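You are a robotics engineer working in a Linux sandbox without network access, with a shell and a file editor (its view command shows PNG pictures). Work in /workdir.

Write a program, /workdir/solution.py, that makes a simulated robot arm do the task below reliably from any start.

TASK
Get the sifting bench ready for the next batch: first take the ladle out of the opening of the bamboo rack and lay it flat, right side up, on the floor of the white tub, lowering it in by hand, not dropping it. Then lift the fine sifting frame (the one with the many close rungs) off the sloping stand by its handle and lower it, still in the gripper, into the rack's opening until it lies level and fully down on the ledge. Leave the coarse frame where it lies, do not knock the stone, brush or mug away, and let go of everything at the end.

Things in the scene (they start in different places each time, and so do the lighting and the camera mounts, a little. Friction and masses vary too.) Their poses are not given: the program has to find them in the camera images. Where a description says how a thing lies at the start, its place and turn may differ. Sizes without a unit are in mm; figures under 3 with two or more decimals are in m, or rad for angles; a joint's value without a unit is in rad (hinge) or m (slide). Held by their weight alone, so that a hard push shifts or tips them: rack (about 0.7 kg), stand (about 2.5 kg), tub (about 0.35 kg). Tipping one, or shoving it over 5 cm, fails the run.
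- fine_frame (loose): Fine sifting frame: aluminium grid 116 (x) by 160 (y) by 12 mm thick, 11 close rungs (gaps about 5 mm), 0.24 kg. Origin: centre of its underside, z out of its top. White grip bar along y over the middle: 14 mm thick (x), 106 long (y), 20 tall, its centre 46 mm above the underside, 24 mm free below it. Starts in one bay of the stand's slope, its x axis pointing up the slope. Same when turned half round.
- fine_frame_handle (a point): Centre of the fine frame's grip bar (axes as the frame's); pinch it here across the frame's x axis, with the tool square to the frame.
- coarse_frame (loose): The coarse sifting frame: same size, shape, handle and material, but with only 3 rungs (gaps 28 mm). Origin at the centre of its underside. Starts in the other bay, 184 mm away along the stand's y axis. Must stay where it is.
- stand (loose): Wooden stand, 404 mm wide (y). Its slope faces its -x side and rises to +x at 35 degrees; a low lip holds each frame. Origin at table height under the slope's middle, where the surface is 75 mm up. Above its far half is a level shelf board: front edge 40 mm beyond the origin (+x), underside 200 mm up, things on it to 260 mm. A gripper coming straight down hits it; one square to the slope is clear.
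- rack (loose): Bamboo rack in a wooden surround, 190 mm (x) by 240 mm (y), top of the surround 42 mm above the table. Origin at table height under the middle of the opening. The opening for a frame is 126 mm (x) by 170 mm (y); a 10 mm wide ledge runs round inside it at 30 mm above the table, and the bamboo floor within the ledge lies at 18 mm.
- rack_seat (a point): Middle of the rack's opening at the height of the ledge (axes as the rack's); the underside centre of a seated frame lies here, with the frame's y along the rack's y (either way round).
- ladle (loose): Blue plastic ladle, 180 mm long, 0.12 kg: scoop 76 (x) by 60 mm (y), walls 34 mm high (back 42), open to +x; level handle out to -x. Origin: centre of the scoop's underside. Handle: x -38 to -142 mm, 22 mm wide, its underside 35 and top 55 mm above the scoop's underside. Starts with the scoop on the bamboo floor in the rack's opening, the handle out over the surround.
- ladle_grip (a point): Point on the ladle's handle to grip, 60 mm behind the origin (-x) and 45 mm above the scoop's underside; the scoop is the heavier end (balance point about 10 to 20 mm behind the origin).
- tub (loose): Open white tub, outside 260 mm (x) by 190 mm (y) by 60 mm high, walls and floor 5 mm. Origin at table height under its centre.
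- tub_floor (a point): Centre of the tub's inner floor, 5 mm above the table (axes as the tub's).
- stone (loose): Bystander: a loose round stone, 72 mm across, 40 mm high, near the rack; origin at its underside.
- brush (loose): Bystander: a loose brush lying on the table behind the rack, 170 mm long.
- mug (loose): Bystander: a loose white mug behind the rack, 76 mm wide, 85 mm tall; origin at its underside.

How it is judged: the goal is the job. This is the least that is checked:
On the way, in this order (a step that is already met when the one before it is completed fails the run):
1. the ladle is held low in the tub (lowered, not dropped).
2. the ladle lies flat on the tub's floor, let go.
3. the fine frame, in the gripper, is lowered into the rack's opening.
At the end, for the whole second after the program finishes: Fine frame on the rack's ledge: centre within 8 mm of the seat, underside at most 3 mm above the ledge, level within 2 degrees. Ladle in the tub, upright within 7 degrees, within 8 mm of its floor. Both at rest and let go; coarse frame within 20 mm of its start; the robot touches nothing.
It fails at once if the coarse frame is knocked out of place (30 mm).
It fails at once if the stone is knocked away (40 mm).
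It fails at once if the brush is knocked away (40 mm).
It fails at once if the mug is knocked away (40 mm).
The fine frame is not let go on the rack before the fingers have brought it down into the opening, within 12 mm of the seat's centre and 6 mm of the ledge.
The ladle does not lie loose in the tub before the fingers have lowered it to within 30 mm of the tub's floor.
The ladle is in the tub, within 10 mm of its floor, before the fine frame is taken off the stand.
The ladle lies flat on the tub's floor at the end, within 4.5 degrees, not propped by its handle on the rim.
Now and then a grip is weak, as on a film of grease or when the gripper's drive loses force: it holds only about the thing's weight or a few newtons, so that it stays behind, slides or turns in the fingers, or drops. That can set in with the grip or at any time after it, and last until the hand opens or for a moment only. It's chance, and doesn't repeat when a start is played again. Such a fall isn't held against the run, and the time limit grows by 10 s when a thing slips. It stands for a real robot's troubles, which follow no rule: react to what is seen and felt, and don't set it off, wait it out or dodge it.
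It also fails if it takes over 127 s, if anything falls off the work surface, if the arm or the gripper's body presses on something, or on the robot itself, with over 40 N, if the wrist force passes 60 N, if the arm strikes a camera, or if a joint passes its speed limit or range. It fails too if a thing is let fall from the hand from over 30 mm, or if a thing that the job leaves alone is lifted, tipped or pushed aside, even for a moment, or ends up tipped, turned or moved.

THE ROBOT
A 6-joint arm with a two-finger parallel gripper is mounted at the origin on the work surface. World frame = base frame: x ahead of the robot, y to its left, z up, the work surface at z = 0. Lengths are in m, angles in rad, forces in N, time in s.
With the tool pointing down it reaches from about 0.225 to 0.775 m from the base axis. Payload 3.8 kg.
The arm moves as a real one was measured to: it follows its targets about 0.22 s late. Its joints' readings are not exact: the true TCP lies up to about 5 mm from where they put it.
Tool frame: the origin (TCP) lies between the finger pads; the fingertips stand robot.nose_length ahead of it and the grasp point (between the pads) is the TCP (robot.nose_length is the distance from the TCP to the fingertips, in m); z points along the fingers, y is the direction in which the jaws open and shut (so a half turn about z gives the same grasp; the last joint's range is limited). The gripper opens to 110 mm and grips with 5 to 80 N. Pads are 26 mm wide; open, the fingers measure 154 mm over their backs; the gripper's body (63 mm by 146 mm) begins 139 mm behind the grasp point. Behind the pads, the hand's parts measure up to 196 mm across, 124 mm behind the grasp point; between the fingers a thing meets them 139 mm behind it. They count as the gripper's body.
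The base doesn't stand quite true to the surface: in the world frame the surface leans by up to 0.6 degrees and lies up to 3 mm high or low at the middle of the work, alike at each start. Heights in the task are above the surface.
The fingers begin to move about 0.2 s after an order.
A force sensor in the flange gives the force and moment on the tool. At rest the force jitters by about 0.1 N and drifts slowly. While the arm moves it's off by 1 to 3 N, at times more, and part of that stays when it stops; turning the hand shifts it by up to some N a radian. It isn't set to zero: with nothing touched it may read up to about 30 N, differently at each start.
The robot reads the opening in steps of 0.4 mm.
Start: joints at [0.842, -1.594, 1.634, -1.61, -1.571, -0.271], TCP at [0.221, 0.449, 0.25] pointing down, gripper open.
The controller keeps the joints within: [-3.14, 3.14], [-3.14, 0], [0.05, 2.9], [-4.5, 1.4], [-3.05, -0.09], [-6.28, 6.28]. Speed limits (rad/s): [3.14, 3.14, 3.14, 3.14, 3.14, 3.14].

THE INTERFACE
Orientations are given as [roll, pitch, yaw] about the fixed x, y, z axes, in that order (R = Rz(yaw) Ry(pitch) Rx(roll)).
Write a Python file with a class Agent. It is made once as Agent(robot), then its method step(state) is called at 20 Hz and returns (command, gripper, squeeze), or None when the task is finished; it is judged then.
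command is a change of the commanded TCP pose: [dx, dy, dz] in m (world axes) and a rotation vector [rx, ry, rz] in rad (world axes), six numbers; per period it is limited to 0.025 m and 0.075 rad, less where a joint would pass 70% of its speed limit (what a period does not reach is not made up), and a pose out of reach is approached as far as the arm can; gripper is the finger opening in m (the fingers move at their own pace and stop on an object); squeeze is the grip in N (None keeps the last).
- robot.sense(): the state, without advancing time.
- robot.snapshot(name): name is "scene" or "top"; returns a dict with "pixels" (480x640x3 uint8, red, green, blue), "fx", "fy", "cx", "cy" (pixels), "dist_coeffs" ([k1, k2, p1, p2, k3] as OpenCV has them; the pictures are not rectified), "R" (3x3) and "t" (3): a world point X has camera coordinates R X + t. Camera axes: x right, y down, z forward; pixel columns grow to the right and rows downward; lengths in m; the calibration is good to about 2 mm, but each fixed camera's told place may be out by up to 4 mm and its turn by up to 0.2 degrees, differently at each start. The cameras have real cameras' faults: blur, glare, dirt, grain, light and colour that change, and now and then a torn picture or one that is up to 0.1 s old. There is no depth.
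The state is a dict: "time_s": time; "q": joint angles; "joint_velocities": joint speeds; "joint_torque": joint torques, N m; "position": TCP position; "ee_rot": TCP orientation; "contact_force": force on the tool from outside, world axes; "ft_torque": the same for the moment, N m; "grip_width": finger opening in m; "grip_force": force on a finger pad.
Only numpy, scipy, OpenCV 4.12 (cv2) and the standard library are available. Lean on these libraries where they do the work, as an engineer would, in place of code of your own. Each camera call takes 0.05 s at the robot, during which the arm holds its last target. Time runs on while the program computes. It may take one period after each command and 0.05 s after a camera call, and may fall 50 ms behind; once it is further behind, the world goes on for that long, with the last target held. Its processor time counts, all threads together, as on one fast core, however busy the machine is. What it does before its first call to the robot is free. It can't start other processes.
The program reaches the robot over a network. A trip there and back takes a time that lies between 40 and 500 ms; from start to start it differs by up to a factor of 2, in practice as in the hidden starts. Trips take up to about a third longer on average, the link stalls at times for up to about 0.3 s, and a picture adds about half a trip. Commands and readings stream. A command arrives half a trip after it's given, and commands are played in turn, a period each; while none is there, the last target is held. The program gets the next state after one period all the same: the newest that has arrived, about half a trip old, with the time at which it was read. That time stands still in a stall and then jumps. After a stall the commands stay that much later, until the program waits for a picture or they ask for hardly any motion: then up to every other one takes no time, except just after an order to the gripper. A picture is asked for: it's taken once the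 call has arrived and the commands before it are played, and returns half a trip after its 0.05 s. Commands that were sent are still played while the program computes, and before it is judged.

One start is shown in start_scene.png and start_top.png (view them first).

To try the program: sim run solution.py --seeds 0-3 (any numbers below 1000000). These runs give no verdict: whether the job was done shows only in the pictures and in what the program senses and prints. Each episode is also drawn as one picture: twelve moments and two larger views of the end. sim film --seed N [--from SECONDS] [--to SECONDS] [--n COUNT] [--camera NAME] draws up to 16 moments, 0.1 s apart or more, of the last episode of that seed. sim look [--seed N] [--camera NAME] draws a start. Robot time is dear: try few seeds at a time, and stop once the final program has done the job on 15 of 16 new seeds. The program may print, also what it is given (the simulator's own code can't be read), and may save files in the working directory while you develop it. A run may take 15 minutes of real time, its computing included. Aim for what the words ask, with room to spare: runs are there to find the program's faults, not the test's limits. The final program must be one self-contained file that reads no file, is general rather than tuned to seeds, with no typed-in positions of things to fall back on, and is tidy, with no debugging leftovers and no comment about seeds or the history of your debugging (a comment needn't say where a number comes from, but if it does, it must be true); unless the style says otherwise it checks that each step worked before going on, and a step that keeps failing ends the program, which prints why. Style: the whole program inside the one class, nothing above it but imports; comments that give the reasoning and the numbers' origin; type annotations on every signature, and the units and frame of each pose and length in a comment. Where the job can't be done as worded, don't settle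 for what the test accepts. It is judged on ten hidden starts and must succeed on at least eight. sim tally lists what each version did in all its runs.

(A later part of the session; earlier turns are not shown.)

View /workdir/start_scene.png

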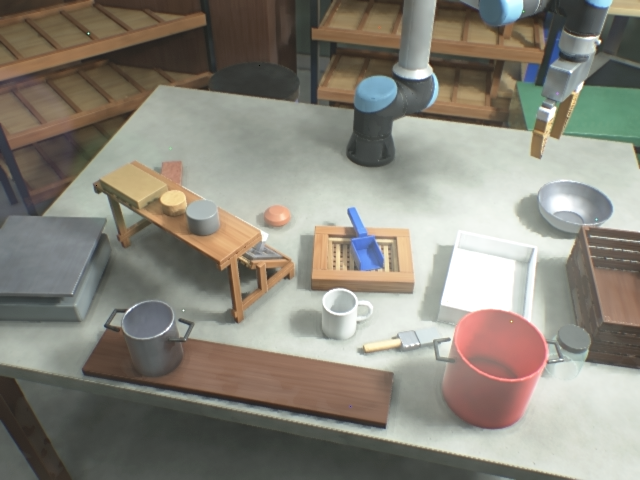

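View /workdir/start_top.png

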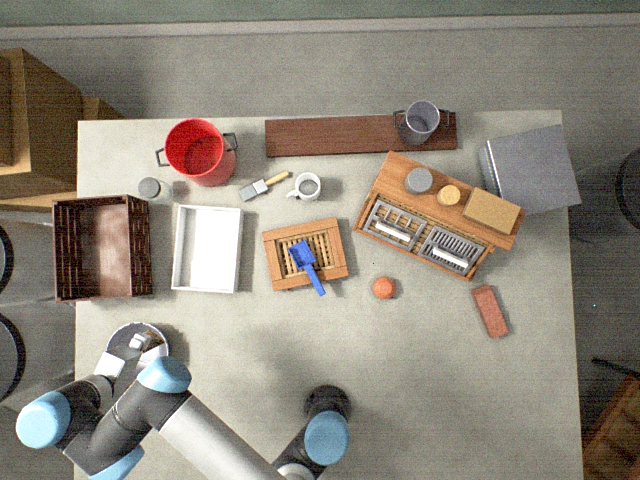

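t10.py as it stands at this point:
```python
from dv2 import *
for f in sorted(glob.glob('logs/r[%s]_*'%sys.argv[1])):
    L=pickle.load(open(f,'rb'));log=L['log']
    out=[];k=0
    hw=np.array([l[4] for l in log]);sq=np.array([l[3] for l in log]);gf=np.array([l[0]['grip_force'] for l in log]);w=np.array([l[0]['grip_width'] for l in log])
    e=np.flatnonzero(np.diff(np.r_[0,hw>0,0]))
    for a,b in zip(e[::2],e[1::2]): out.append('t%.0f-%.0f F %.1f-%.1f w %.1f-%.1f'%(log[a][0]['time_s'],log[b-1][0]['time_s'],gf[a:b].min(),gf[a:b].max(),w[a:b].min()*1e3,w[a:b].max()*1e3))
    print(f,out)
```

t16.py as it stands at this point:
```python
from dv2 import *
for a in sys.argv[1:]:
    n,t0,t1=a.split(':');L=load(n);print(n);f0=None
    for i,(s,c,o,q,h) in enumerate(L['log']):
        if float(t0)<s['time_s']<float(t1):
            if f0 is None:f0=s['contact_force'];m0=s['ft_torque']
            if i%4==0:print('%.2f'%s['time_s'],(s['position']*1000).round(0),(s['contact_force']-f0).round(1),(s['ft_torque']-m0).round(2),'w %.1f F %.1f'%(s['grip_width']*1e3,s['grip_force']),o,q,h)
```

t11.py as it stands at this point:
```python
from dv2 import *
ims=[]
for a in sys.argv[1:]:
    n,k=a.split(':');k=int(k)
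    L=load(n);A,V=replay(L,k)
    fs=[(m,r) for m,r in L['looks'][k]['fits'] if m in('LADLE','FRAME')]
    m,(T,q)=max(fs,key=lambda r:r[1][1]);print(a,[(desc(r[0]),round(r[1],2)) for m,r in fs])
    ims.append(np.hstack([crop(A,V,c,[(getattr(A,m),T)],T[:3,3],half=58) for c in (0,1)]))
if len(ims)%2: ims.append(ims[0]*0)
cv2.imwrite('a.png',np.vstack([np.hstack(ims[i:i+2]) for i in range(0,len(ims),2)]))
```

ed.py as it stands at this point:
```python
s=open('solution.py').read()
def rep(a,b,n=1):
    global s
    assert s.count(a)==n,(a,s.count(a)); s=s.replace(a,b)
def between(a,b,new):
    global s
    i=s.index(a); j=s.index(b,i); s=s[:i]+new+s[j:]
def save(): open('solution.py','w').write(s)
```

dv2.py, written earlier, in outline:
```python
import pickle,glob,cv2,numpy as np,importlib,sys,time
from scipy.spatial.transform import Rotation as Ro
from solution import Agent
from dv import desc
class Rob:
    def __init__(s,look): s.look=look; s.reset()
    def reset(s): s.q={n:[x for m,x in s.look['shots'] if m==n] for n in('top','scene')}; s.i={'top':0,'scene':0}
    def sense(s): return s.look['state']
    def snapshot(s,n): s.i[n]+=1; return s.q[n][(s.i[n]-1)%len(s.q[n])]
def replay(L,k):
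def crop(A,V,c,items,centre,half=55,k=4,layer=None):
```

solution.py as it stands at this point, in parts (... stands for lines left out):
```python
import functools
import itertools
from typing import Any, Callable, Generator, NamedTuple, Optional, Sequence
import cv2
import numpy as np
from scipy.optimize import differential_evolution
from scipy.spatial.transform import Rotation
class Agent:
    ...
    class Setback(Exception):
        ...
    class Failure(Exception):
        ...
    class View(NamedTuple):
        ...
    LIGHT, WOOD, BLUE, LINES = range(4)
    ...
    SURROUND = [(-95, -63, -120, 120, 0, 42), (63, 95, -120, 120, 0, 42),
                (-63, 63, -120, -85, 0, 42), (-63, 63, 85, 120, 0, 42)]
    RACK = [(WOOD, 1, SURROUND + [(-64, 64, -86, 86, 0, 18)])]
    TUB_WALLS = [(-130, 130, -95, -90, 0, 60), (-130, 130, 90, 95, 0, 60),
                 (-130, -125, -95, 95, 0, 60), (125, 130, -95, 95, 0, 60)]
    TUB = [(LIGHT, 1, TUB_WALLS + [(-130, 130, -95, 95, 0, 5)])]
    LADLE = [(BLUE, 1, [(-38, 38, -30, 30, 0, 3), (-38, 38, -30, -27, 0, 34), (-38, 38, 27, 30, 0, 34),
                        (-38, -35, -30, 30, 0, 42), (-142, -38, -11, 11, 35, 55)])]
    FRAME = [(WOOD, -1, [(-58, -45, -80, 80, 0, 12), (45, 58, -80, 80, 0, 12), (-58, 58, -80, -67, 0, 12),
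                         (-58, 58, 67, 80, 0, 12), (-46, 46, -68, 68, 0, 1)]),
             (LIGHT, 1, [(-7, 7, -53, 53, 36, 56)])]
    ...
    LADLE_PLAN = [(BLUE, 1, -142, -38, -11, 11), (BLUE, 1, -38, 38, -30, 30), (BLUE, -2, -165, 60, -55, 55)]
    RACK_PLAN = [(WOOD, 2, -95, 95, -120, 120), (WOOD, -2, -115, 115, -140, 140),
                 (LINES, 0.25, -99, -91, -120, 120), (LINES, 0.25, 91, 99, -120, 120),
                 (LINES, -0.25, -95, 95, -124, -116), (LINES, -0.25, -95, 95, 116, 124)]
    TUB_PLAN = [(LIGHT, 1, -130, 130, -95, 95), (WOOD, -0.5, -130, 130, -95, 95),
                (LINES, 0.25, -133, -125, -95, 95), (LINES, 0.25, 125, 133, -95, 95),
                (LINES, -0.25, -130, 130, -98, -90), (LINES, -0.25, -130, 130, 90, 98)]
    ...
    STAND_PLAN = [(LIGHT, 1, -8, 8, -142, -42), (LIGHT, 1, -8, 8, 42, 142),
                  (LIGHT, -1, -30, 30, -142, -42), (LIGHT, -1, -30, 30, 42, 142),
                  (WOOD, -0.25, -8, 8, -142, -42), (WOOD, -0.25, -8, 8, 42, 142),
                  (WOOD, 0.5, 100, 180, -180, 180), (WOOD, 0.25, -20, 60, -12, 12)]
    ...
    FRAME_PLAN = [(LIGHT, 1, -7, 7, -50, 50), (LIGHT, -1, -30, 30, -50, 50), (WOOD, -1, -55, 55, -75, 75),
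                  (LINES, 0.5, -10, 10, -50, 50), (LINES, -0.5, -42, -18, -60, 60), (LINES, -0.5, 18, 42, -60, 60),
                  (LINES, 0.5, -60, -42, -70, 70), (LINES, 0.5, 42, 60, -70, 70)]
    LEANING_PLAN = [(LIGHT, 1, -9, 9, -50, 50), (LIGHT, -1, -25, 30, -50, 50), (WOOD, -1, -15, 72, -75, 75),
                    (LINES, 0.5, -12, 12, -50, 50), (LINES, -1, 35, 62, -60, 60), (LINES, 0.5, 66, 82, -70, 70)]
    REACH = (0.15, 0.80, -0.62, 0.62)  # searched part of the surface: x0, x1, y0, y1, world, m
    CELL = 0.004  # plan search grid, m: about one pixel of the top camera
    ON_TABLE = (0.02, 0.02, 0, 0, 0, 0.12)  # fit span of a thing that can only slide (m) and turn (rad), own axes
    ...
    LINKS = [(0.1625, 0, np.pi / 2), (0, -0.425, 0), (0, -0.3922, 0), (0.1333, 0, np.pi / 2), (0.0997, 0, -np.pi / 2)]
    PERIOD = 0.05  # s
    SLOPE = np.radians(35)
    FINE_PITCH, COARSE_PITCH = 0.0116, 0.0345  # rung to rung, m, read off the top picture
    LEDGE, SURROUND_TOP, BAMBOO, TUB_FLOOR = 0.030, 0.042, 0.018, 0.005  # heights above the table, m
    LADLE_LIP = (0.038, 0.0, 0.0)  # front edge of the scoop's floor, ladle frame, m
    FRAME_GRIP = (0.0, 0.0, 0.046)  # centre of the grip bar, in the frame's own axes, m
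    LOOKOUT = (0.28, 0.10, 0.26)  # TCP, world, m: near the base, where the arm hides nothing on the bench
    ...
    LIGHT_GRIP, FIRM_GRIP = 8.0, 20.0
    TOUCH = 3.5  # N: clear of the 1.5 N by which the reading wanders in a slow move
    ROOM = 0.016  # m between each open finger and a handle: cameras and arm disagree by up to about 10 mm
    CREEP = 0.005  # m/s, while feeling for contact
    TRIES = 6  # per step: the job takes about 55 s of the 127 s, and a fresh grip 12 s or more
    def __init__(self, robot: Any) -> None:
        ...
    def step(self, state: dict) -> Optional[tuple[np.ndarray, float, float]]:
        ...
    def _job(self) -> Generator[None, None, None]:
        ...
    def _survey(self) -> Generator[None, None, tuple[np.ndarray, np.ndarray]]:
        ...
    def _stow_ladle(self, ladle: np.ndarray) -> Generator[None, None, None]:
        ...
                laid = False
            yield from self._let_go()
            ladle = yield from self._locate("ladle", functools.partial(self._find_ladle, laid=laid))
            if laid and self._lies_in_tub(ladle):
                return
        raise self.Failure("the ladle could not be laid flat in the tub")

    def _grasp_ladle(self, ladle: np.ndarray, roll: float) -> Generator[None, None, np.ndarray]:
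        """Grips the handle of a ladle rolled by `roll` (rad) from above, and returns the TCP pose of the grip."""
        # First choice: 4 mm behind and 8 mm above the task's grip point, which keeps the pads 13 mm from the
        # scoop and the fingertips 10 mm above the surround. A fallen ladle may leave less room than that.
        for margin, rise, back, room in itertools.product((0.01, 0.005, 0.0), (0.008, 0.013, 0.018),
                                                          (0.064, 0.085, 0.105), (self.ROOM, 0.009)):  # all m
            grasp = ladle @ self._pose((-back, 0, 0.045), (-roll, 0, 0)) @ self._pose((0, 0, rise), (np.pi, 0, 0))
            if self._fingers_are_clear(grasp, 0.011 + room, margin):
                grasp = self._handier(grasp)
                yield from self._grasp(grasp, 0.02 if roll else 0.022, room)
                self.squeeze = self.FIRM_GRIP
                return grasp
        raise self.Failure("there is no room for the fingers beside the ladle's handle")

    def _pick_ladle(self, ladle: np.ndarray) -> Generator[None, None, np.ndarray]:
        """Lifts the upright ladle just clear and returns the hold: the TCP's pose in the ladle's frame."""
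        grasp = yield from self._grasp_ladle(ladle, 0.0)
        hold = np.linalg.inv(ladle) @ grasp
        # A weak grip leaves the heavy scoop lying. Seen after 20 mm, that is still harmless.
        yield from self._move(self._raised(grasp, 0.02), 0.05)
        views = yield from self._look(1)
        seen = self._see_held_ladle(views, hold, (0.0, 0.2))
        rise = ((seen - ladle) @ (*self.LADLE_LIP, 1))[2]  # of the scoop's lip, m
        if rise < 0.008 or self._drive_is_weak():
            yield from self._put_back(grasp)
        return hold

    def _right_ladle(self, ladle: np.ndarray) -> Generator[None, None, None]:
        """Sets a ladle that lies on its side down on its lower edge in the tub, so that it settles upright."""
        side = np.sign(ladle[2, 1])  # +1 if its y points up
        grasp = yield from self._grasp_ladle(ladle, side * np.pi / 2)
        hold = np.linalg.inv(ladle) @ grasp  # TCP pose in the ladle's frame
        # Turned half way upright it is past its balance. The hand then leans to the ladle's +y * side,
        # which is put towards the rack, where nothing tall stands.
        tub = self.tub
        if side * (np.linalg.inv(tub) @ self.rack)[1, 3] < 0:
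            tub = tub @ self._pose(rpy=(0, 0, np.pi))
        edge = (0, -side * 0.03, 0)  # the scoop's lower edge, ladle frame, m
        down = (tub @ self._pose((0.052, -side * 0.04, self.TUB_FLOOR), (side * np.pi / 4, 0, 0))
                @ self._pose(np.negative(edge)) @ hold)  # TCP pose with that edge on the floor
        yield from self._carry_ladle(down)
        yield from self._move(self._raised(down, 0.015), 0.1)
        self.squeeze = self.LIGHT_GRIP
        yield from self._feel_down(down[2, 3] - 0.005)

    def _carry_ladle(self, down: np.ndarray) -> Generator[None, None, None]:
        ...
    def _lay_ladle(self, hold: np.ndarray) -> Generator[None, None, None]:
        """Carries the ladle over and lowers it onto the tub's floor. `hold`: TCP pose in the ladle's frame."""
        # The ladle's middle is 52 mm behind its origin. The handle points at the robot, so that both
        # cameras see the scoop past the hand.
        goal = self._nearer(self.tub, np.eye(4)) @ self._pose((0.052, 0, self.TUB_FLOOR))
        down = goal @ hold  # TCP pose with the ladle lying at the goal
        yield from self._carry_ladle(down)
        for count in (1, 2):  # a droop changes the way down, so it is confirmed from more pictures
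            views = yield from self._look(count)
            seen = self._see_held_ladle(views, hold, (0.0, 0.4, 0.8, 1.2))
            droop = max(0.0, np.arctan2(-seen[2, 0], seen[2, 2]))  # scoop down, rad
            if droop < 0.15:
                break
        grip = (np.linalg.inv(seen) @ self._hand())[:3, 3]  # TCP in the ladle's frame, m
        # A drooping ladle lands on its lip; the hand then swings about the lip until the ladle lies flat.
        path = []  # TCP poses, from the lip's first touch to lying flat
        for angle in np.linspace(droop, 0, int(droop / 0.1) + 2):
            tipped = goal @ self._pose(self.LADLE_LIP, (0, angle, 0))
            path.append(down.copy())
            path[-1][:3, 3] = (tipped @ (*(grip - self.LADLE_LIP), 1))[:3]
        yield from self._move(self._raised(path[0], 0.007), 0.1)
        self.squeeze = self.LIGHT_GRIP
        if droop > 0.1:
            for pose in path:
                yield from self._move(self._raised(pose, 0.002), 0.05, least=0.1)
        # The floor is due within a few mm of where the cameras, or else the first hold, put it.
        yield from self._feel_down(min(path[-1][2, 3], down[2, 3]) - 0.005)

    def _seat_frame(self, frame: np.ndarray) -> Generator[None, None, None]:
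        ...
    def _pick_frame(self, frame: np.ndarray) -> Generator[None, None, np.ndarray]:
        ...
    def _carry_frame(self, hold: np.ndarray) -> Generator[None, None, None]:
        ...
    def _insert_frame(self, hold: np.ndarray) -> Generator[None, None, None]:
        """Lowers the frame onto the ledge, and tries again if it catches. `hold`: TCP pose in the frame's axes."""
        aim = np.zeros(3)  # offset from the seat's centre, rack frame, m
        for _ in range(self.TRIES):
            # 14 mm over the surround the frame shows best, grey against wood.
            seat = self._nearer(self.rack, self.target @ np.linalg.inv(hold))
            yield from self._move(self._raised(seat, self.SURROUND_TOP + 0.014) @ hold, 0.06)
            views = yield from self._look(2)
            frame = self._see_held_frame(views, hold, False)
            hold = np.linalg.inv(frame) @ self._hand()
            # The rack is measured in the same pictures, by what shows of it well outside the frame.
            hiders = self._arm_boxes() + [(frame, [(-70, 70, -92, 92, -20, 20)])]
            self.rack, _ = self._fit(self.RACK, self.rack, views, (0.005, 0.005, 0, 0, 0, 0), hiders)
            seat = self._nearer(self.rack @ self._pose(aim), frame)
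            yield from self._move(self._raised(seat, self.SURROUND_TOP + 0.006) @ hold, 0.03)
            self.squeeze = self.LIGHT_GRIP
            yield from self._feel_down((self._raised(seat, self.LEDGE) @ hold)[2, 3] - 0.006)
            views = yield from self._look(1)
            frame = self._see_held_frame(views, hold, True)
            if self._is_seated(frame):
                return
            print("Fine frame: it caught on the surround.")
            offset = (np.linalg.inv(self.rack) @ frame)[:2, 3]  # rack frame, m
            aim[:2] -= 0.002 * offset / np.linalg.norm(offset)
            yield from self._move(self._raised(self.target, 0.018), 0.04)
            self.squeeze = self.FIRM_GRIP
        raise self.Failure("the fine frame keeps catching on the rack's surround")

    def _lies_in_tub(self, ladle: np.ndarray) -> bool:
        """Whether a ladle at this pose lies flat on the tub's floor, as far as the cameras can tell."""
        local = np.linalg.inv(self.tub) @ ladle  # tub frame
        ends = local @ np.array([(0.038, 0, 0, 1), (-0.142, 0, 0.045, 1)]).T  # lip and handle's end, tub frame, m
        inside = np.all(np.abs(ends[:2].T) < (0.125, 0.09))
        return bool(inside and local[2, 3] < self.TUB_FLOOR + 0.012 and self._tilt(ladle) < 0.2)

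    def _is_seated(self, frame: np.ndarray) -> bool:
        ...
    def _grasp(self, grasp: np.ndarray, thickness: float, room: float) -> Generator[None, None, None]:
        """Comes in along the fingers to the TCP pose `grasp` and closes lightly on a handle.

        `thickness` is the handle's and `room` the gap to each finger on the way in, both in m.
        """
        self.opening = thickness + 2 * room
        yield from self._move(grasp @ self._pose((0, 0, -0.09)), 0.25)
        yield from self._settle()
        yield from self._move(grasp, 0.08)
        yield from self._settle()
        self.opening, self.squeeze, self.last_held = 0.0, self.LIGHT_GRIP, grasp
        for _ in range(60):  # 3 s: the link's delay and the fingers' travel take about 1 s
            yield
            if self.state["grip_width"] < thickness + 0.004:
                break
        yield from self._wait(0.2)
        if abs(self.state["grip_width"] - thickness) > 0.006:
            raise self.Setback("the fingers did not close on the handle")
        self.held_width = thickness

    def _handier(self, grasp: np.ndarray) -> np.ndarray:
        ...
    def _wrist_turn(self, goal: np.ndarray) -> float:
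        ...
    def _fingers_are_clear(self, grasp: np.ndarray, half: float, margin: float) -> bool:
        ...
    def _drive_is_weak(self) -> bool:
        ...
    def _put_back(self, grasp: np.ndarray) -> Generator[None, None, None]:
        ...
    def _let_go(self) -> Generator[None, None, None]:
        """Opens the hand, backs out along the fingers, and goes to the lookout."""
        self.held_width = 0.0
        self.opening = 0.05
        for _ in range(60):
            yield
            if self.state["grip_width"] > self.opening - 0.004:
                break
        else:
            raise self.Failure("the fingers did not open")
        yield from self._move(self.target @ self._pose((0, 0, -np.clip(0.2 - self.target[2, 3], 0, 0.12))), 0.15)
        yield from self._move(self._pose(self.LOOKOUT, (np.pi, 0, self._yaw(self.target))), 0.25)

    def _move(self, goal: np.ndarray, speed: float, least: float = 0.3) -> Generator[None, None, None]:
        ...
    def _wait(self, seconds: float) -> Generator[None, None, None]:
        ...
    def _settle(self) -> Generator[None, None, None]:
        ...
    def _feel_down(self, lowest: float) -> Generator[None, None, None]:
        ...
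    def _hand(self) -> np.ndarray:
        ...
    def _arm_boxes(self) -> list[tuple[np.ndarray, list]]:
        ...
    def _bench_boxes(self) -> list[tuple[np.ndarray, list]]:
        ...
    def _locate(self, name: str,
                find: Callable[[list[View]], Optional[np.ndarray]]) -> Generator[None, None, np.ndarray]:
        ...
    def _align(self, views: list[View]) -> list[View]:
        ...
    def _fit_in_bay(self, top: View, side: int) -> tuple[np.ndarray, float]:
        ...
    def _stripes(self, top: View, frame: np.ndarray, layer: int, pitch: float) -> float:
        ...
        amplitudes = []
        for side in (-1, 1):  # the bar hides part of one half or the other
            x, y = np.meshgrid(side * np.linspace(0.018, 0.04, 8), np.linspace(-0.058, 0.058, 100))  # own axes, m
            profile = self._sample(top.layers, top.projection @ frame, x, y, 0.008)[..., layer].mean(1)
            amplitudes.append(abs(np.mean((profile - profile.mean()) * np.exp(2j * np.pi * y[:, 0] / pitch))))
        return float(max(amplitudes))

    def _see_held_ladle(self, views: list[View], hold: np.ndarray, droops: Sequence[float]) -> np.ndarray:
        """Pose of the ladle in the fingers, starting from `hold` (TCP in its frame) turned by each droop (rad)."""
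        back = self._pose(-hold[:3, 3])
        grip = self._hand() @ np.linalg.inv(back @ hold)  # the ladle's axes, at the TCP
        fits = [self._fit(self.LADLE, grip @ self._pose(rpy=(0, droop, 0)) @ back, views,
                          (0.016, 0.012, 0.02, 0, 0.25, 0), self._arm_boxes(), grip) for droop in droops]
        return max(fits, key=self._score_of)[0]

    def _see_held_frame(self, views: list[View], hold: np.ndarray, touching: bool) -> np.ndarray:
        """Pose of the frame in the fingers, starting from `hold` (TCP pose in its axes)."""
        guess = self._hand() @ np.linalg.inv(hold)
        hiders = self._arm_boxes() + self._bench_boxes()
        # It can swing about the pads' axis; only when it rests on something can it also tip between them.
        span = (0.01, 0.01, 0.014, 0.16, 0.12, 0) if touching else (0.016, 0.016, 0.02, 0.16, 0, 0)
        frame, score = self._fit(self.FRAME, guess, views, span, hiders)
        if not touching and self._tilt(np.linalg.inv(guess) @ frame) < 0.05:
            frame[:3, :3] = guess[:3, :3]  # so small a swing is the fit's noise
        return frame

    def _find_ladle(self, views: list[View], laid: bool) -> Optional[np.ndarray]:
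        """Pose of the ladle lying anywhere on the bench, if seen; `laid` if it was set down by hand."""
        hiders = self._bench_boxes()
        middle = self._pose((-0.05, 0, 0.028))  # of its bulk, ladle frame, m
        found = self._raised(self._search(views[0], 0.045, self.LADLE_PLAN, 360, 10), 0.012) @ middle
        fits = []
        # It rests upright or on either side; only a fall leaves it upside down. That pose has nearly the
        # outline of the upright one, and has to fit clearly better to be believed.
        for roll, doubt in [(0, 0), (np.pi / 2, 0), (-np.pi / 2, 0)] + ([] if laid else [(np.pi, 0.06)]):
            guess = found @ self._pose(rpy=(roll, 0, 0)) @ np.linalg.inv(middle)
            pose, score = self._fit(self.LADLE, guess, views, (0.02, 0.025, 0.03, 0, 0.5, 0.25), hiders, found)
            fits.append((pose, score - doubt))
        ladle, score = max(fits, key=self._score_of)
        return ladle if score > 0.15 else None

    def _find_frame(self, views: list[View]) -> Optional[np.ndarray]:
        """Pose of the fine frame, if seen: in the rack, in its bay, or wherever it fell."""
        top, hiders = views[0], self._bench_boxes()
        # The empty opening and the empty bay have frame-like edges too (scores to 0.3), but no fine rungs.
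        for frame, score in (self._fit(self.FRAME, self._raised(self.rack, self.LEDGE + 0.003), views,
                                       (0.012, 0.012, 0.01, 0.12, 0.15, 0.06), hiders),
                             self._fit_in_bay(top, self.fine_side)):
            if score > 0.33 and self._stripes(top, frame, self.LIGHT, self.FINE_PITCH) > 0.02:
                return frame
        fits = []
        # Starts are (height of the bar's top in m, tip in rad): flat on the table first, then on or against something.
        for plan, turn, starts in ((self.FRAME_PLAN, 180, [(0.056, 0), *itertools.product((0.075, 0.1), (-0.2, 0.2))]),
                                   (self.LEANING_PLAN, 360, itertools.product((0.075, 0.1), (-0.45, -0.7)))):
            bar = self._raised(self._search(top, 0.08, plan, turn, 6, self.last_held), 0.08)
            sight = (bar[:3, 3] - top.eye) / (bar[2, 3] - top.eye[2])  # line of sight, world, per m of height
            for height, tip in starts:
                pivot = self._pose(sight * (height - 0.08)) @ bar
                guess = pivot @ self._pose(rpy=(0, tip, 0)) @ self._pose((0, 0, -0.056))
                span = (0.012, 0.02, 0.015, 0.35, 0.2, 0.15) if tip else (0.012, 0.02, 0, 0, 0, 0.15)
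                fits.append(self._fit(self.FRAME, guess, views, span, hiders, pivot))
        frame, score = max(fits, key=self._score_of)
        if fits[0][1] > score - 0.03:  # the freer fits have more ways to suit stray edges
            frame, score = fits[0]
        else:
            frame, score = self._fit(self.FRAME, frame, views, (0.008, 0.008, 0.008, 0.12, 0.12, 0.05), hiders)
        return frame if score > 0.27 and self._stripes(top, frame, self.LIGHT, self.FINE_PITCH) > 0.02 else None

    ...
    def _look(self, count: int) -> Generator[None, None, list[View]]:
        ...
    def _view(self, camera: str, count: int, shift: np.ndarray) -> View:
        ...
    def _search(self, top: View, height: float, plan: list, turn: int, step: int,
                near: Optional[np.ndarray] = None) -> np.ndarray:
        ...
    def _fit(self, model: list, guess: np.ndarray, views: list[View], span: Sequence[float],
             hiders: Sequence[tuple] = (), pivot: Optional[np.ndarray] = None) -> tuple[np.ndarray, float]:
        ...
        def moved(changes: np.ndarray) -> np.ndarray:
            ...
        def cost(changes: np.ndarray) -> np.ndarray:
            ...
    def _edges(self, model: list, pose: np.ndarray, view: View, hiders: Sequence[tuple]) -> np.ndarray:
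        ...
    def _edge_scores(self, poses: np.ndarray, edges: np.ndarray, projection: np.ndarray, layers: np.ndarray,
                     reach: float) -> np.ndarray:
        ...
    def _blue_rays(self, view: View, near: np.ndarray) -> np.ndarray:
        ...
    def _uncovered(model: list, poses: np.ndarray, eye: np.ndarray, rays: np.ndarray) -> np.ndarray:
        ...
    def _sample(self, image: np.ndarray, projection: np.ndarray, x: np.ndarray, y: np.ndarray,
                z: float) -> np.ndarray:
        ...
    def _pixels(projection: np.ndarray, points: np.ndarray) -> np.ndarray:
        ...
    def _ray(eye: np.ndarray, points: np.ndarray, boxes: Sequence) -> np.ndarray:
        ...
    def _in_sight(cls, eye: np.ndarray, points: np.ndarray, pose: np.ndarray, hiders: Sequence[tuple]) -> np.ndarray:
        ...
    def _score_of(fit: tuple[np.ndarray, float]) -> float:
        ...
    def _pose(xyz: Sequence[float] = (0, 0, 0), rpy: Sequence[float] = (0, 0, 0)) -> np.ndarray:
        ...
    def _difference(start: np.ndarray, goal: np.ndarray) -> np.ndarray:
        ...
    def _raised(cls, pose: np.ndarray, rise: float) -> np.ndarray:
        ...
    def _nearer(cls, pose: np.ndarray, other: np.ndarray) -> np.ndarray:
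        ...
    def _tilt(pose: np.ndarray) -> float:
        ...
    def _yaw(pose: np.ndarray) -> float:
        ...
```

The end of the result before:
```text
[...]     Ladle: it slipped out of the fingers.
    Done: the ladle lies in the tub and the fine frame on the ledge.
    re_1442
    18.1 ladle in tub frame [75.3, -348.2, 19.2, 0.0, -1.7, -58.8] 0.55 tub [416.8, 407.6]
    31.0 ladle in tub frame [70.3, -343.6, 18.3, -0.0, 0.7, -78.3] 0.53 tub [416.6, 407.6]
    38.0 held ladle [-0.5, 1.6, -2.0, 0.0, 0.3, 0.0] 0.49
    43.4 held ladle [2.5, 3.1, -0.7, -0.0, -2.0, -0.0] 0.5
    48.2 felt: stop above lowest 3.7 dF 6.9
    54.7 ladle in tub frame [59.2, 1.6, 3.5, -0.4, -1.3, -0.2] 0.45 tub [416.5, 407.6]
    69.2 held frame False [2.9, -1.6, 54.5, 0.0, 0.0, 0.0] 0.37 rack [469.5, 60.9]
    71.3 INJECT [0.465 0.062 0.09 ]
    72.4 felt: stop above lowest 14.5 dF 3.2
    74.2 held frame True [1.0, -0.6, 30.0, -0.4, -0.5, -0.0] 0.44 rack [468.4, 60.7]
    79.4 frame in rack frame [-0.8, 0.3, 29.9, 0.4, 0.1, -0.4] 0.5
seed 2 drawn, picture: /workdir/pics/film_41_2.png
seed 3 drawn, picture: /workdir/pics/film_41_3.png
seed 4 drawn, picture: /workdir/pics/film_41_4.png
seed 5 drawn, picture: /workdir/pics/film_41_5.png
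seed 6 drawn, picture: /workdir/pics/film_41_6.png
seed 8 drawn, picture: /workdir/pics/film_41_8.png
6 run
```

```bash
cd /workdir; python3 t10.py e; python3 t16.py re_1442:8.8:12 re_1442:21.8:24.5 | awk 'NR%2==1'; python3 t11.py re_1192:6 re_657:3 | cut -c1-150
python3 - <<'E'
from ed import *
between("    def _grasp_ladle","        # A weak grip leaves",'''    def _grasp_ladle(self, ladle: np.ndarray, roll: float) -> Generator[None, None, np.ndarray]:
        """Grips the handle of a ladle rolled by `roll` (rad) from above, and returns the hold.

        The hold is the TCP's pose in the ladle's frame once the pads have squared the handle.
        """
        # First choice: 4 mm behind and 8 mm above the task's grip point, which keeps the pads 13 mm from the
        # scoop and the fingertips 10 mm above the surround. A fallen ladle may lie close to a wall: then the
        # hand grips higher, further back or less open (m), leans away (rad), or makes do with less margin (m).
        for margin, lean, rise, back, room in itertools.product(
                (0.01, 0.005, 0.0), (0, 0.3, -0.3), (0.008, 0.013, 0.018), (0.064, 0.085, 0.105), (self.ROOM, 0.009)):
            handle = self._pose((-back, 0, 0.045), (-roll, 0, 0))  # on its centre line, z upward; ladle frame
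            leaning = ladle @ handle @ self._pose(rpy=(lean, 0, 0))
            grasp = self._handier(leaning @ self._pose((0, 0, rise), (np.pi, 0, 0)))
            if self._fingers_are_clear(grasp, 0.011 + room, margin):
                yield from self._grasp(grasp, 0.02 if roll else 0.022, room)
                self.squeeze = self.FIRM_GRIP
                return handle @ np.linalg.inv(leaning) @ grasp
        raise self.Failure("there is no room for the fingers beside the ladle's handle")

    def _pick_ladle(self, ladle: np.ndarray) -> Generator[None, None, np.ndarray]:
        """Lifts the upright ladle just clear and returns the hold: the TCP's pose in the ladle's frame."""
        hold = yield from self._grasp_ladle(ladle, 0.0)
        grasp = self.target
''')
rep('''        grasp = yield from self._grasp_ladle(ladle, side * np.pi / 2)
        hold = np.linalg.inv(ladle) @ grasp  # TCP pose in the ladle's frame
''','''        hold = yield from self._grasp_ladle(ladle, side * np.pi / 2)  # TCP pose in the ladle's frame
''')
rep("frame, score = self._fit(self.FRAME, guess, views, span, hiders)\n        if not","frame, _ = self._fit(self.FRAME, guess, views, span, hiders)\n        if not")
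rep('''        self.opening = 0.05
        for _ in range(60):
''','''        self.opening = 0.05  # m: frees either handle and keeps the fingers inside the tub
        for _ in range(60):  # 3 s, as for closing
''')
rep('''        yield from self._move(self.target @ self._pose((0, 0, -np.clip(0.2 - self.target[2, 3], 0, 0.12))), 0.15)
''','''        retreat = np.clip(0.2 - self.target[2, 3], 0, 0.12)  # m: takes the fingertips above every handle and rim
        yield from self._move(self.target @ self._pose((0, 0, -retreat)), 0.15)
''')
rep('''        yield from self._move(grasp @ self._pose((0, 0, -0.09)), 0.25)
''','''        # 90 mm short of the grasp, the fingertips pass over the tub's rim and the grip bars.
        yield from self._move(grasp @ self._pose((0, 0, -0.09)), 0.25)
''')
rep('''        return bool(inside and local''','''        # Upright with both ends inside the walls, only the floor can bear it; the limits allow for the fit's error.
        return bool(inside and local''')
rep('''            aim[:2] -= 0.002 * offset / np.linalg.norm(offset)
''','''            aim[:2] -= 0.002 * offset / np.linalg.norm(offset)  # 2 mm away from that side, in case the fit is biased
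''')
rep('''            self.squeeze = self.LIGHT_GRIP
            yield from self._feel_down((self''','''            self.squeeze = self.LIGHT_GRIP
            # Up to 6 mm past where the ledge should be: the fitted height is good to about 4 mm.
            yield from self._feel_down((self''')
rep('''        if rise < 0.008 or''','''        if rise < 0.008 or''')
rep('''            if score > 0.33 and self._stripes(top, frame, self.LIGHT, self.FINE_PITCH) > 0.02:
''','''            if score > 0.33 and self._has_fine_rungs(top, frame):
''')
rep("if score > 0.27 and self._stripes(top, frame, self.LIGHT, self.FINE_PITCH) > 0.02 else","if score > 0.27 and self._has_fine_rungs(top, frame) else")
rep('''    def _see_held_ladle''','''    def _has_fine_rungs(self, top: View, frame: np.ndarray) -> bool:
        """Whether close rungs show at this pose: they measured 0.045 or more, and bare slats up to 0.02."""
        return self._stripes(top, frame, self.LIGHT, self.FINE_PITCH) > 0.025

    def _see_held_ladle''')
rep('''        # The empty opening and the empty bay have frame-like edges too (scores to 0.3), but no fine rungs.
''','''        # The empty opening and the empty bay have frame-like edges too, which score up to 0.3.
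''')
rep("        return ladle if score > 0.15 else None","        return ladle if score > 0.15 else None  # right fits scored 0.25 or more")
save()
E
cat > t19.py <<'E'
from dv2 import *
for n in ('re_1013','rd_1013','rc_1013','rd_2915'):
    L=load(n);A,V=replay(L,2);l=A._find_ladle(V,False)
    def gg(grasp,t,room): print(n,desc(np.linalg.inv(A.tub)@l),'grasp',desc(np.linalg.inv(A.tub)@grasp),room); yield
    A._grasp=gg;t=time.process_time()
    g=A._grasp_ladle(l,np.sign(l[2,1])*np.pi/2)
    try:
        while 1: next(g)
    except StopIteration as e: print('  hold',desc(e.value),time.process_time()-t)
    except A.Failure as e: print(n,e)
E
python3 t19.py
```

View /workdir/a.png

```text
logs/re_1013.pkl ['t10-15 F 0.0-20.0 w 19.3-26.1']
logs/re_1192.pkl ['t9-20 F 7.0-20.0 w 20.4-21.2', 't31-45 F 1.5-20.0 w 12.1-14.0']
logs/re_1299.pkl ['t10-25 F 2.2-20.0 w 20.0-21.9', 't38-52 F 8.0-20.0 w 12.1-13.2']
logs/re_1442.pkl ['t10-11 F 5.3-5.4 w 19.7-21.5', 't23-24 F 4.6-5.3 w 20.0-21.5', 't36-48 F 7.9-19.9 w 20.0-21.2', 't61-73 F 0.0-20.1 w 12.1-18.1']
logs/re_2915.pkl ['t10-27 F 1.6-21.5 w 20.0-21.9', 't40-54 F 7.0-20.0 w 12.1-13.2']
logs/re_657.pkl ['t10-15 F 0.0-20.0 w 20.0-26.1', 't26-37 F 7.9-21.1 w 18.1-18.9', 't50-65 F 8.0-20.0 w 12.1-13.2']
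re_1442
9.12 [434. 111.  82.] [ 0.2 -1.1 -0.4] [ 0.02 -0.   -0.01] w 54.1 F 0.0 0.054 20.0 0.0
9.52 [434. 111.  71.] [-1.   0.3 -0.3] [ 0.01 -0.   -0.03] w 54.1 F 0.0 0.0 8.0 0.0
9.93 [434. 111.  71.] [-0.6  0.2 -0.3] [ 0.    0.01 -0.01] w 54.1 F 0.0 0.0 8.0 0.0
10.32 [434. 111.  71.] [-0.9  0.  -0.1] [-0.01  0.05 -0.02] w 21.5 F 5.4 0.0 20.0 0.022
10.70 [434. 111.  71.] [-0.9  0.1 -0. ] [-0.01  0.05 -0.04] w 21.5 F 5.3 0.0 20.0 0.022
11.02 [434. 111.  76.] [ 0.1  0.5 -1. ] [-0.03  0.07 -0.01] w 21.5 F 5.3 0.0 20.0 0.022
21.82 [438. 114. 100.] [0. 0. 0.] [0. 0. 0.] w 54.1 F 0.0 0.054 20.0 0.0
22.25 [438. 113.  72.] [-0.4 -0.2  0.6] [ 0.   -0.02 -0.01] w 54.1 F 0.0 0.0 8.0 0.0
22.67 [438. 113.  70.] [ 0.2 -0.2  0.1] [ 0.01 -0.01 -0.  ] w 54.1 F 0.0 0.0 8.0 0.0
23.07 [438. 113.  70.] [ 0.1 -0.2 -0. ] [ 0.02 -0.04  0.  ] w 21.2 F 7.9 0.0 8.0 0.0
23.47 [438. 113.  70.] [-0.  -0.3  0.4] [-0.02  0.03 -0.01] w 21.5 F 4.6 0.0 20.0 0.022
23.84 [438. 113.  73.] [-0.  -1.  -1.4] [ 0.03 -0.02 -0.  ] w 21.5 F 4.6 0.0 20.0 0.022
re_1192:6 [([474.1, 102.5, 32.0, 0.0, -1.3, 10.2], 0.56), ([642.0, -205.3, 75.0, -0.0, -35.0, -9.1], 0.26)]
re_657:3 [([446.9, 374.3, 9.7, -0.0, 0.9, -155.3], 0.39), ([456.5, 354.2, 35.0, 90.1, -10.1, -153.4], 0.1), ([434.9, 386.9, 46.2, -89.8, 4.7, -143.1],
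re_1013 [-7.5, -168.8, 30.7, -88.5, 2.4, -3.8] grasp [-68.1, -123.9, 46.9, 161.3, -2.4, 176.2] 0.009
  hold [-64.0, -13.0, 45.0, 90.0, 0.0, -180.0] 0.034356719000000036
rd_1013 [-4.3, -152.5, 31.7, -89.7, 1.5, 12.1] grasp [-95.2, -131.5, 51.4, 162.5, -1.5, -167.9] 0.009
  hold [-85.0, -18.0, 45.0, 90.0, 0.0, -180.0] 0.022964446999999888
rc_1013 there is no room for the fingers beside the ladle's handle
rd_2915 [-101.6, -226.1, 29.3, -90.2, -1.0, -49.0] grasp [-109.8, -148.2, 36.1, -179.8, 1.0, 131.0] 0.016
  hold [-64.0, -8.0, 45.0, 90.0, 0.0, -180.0] 0.0006000799999998918
```

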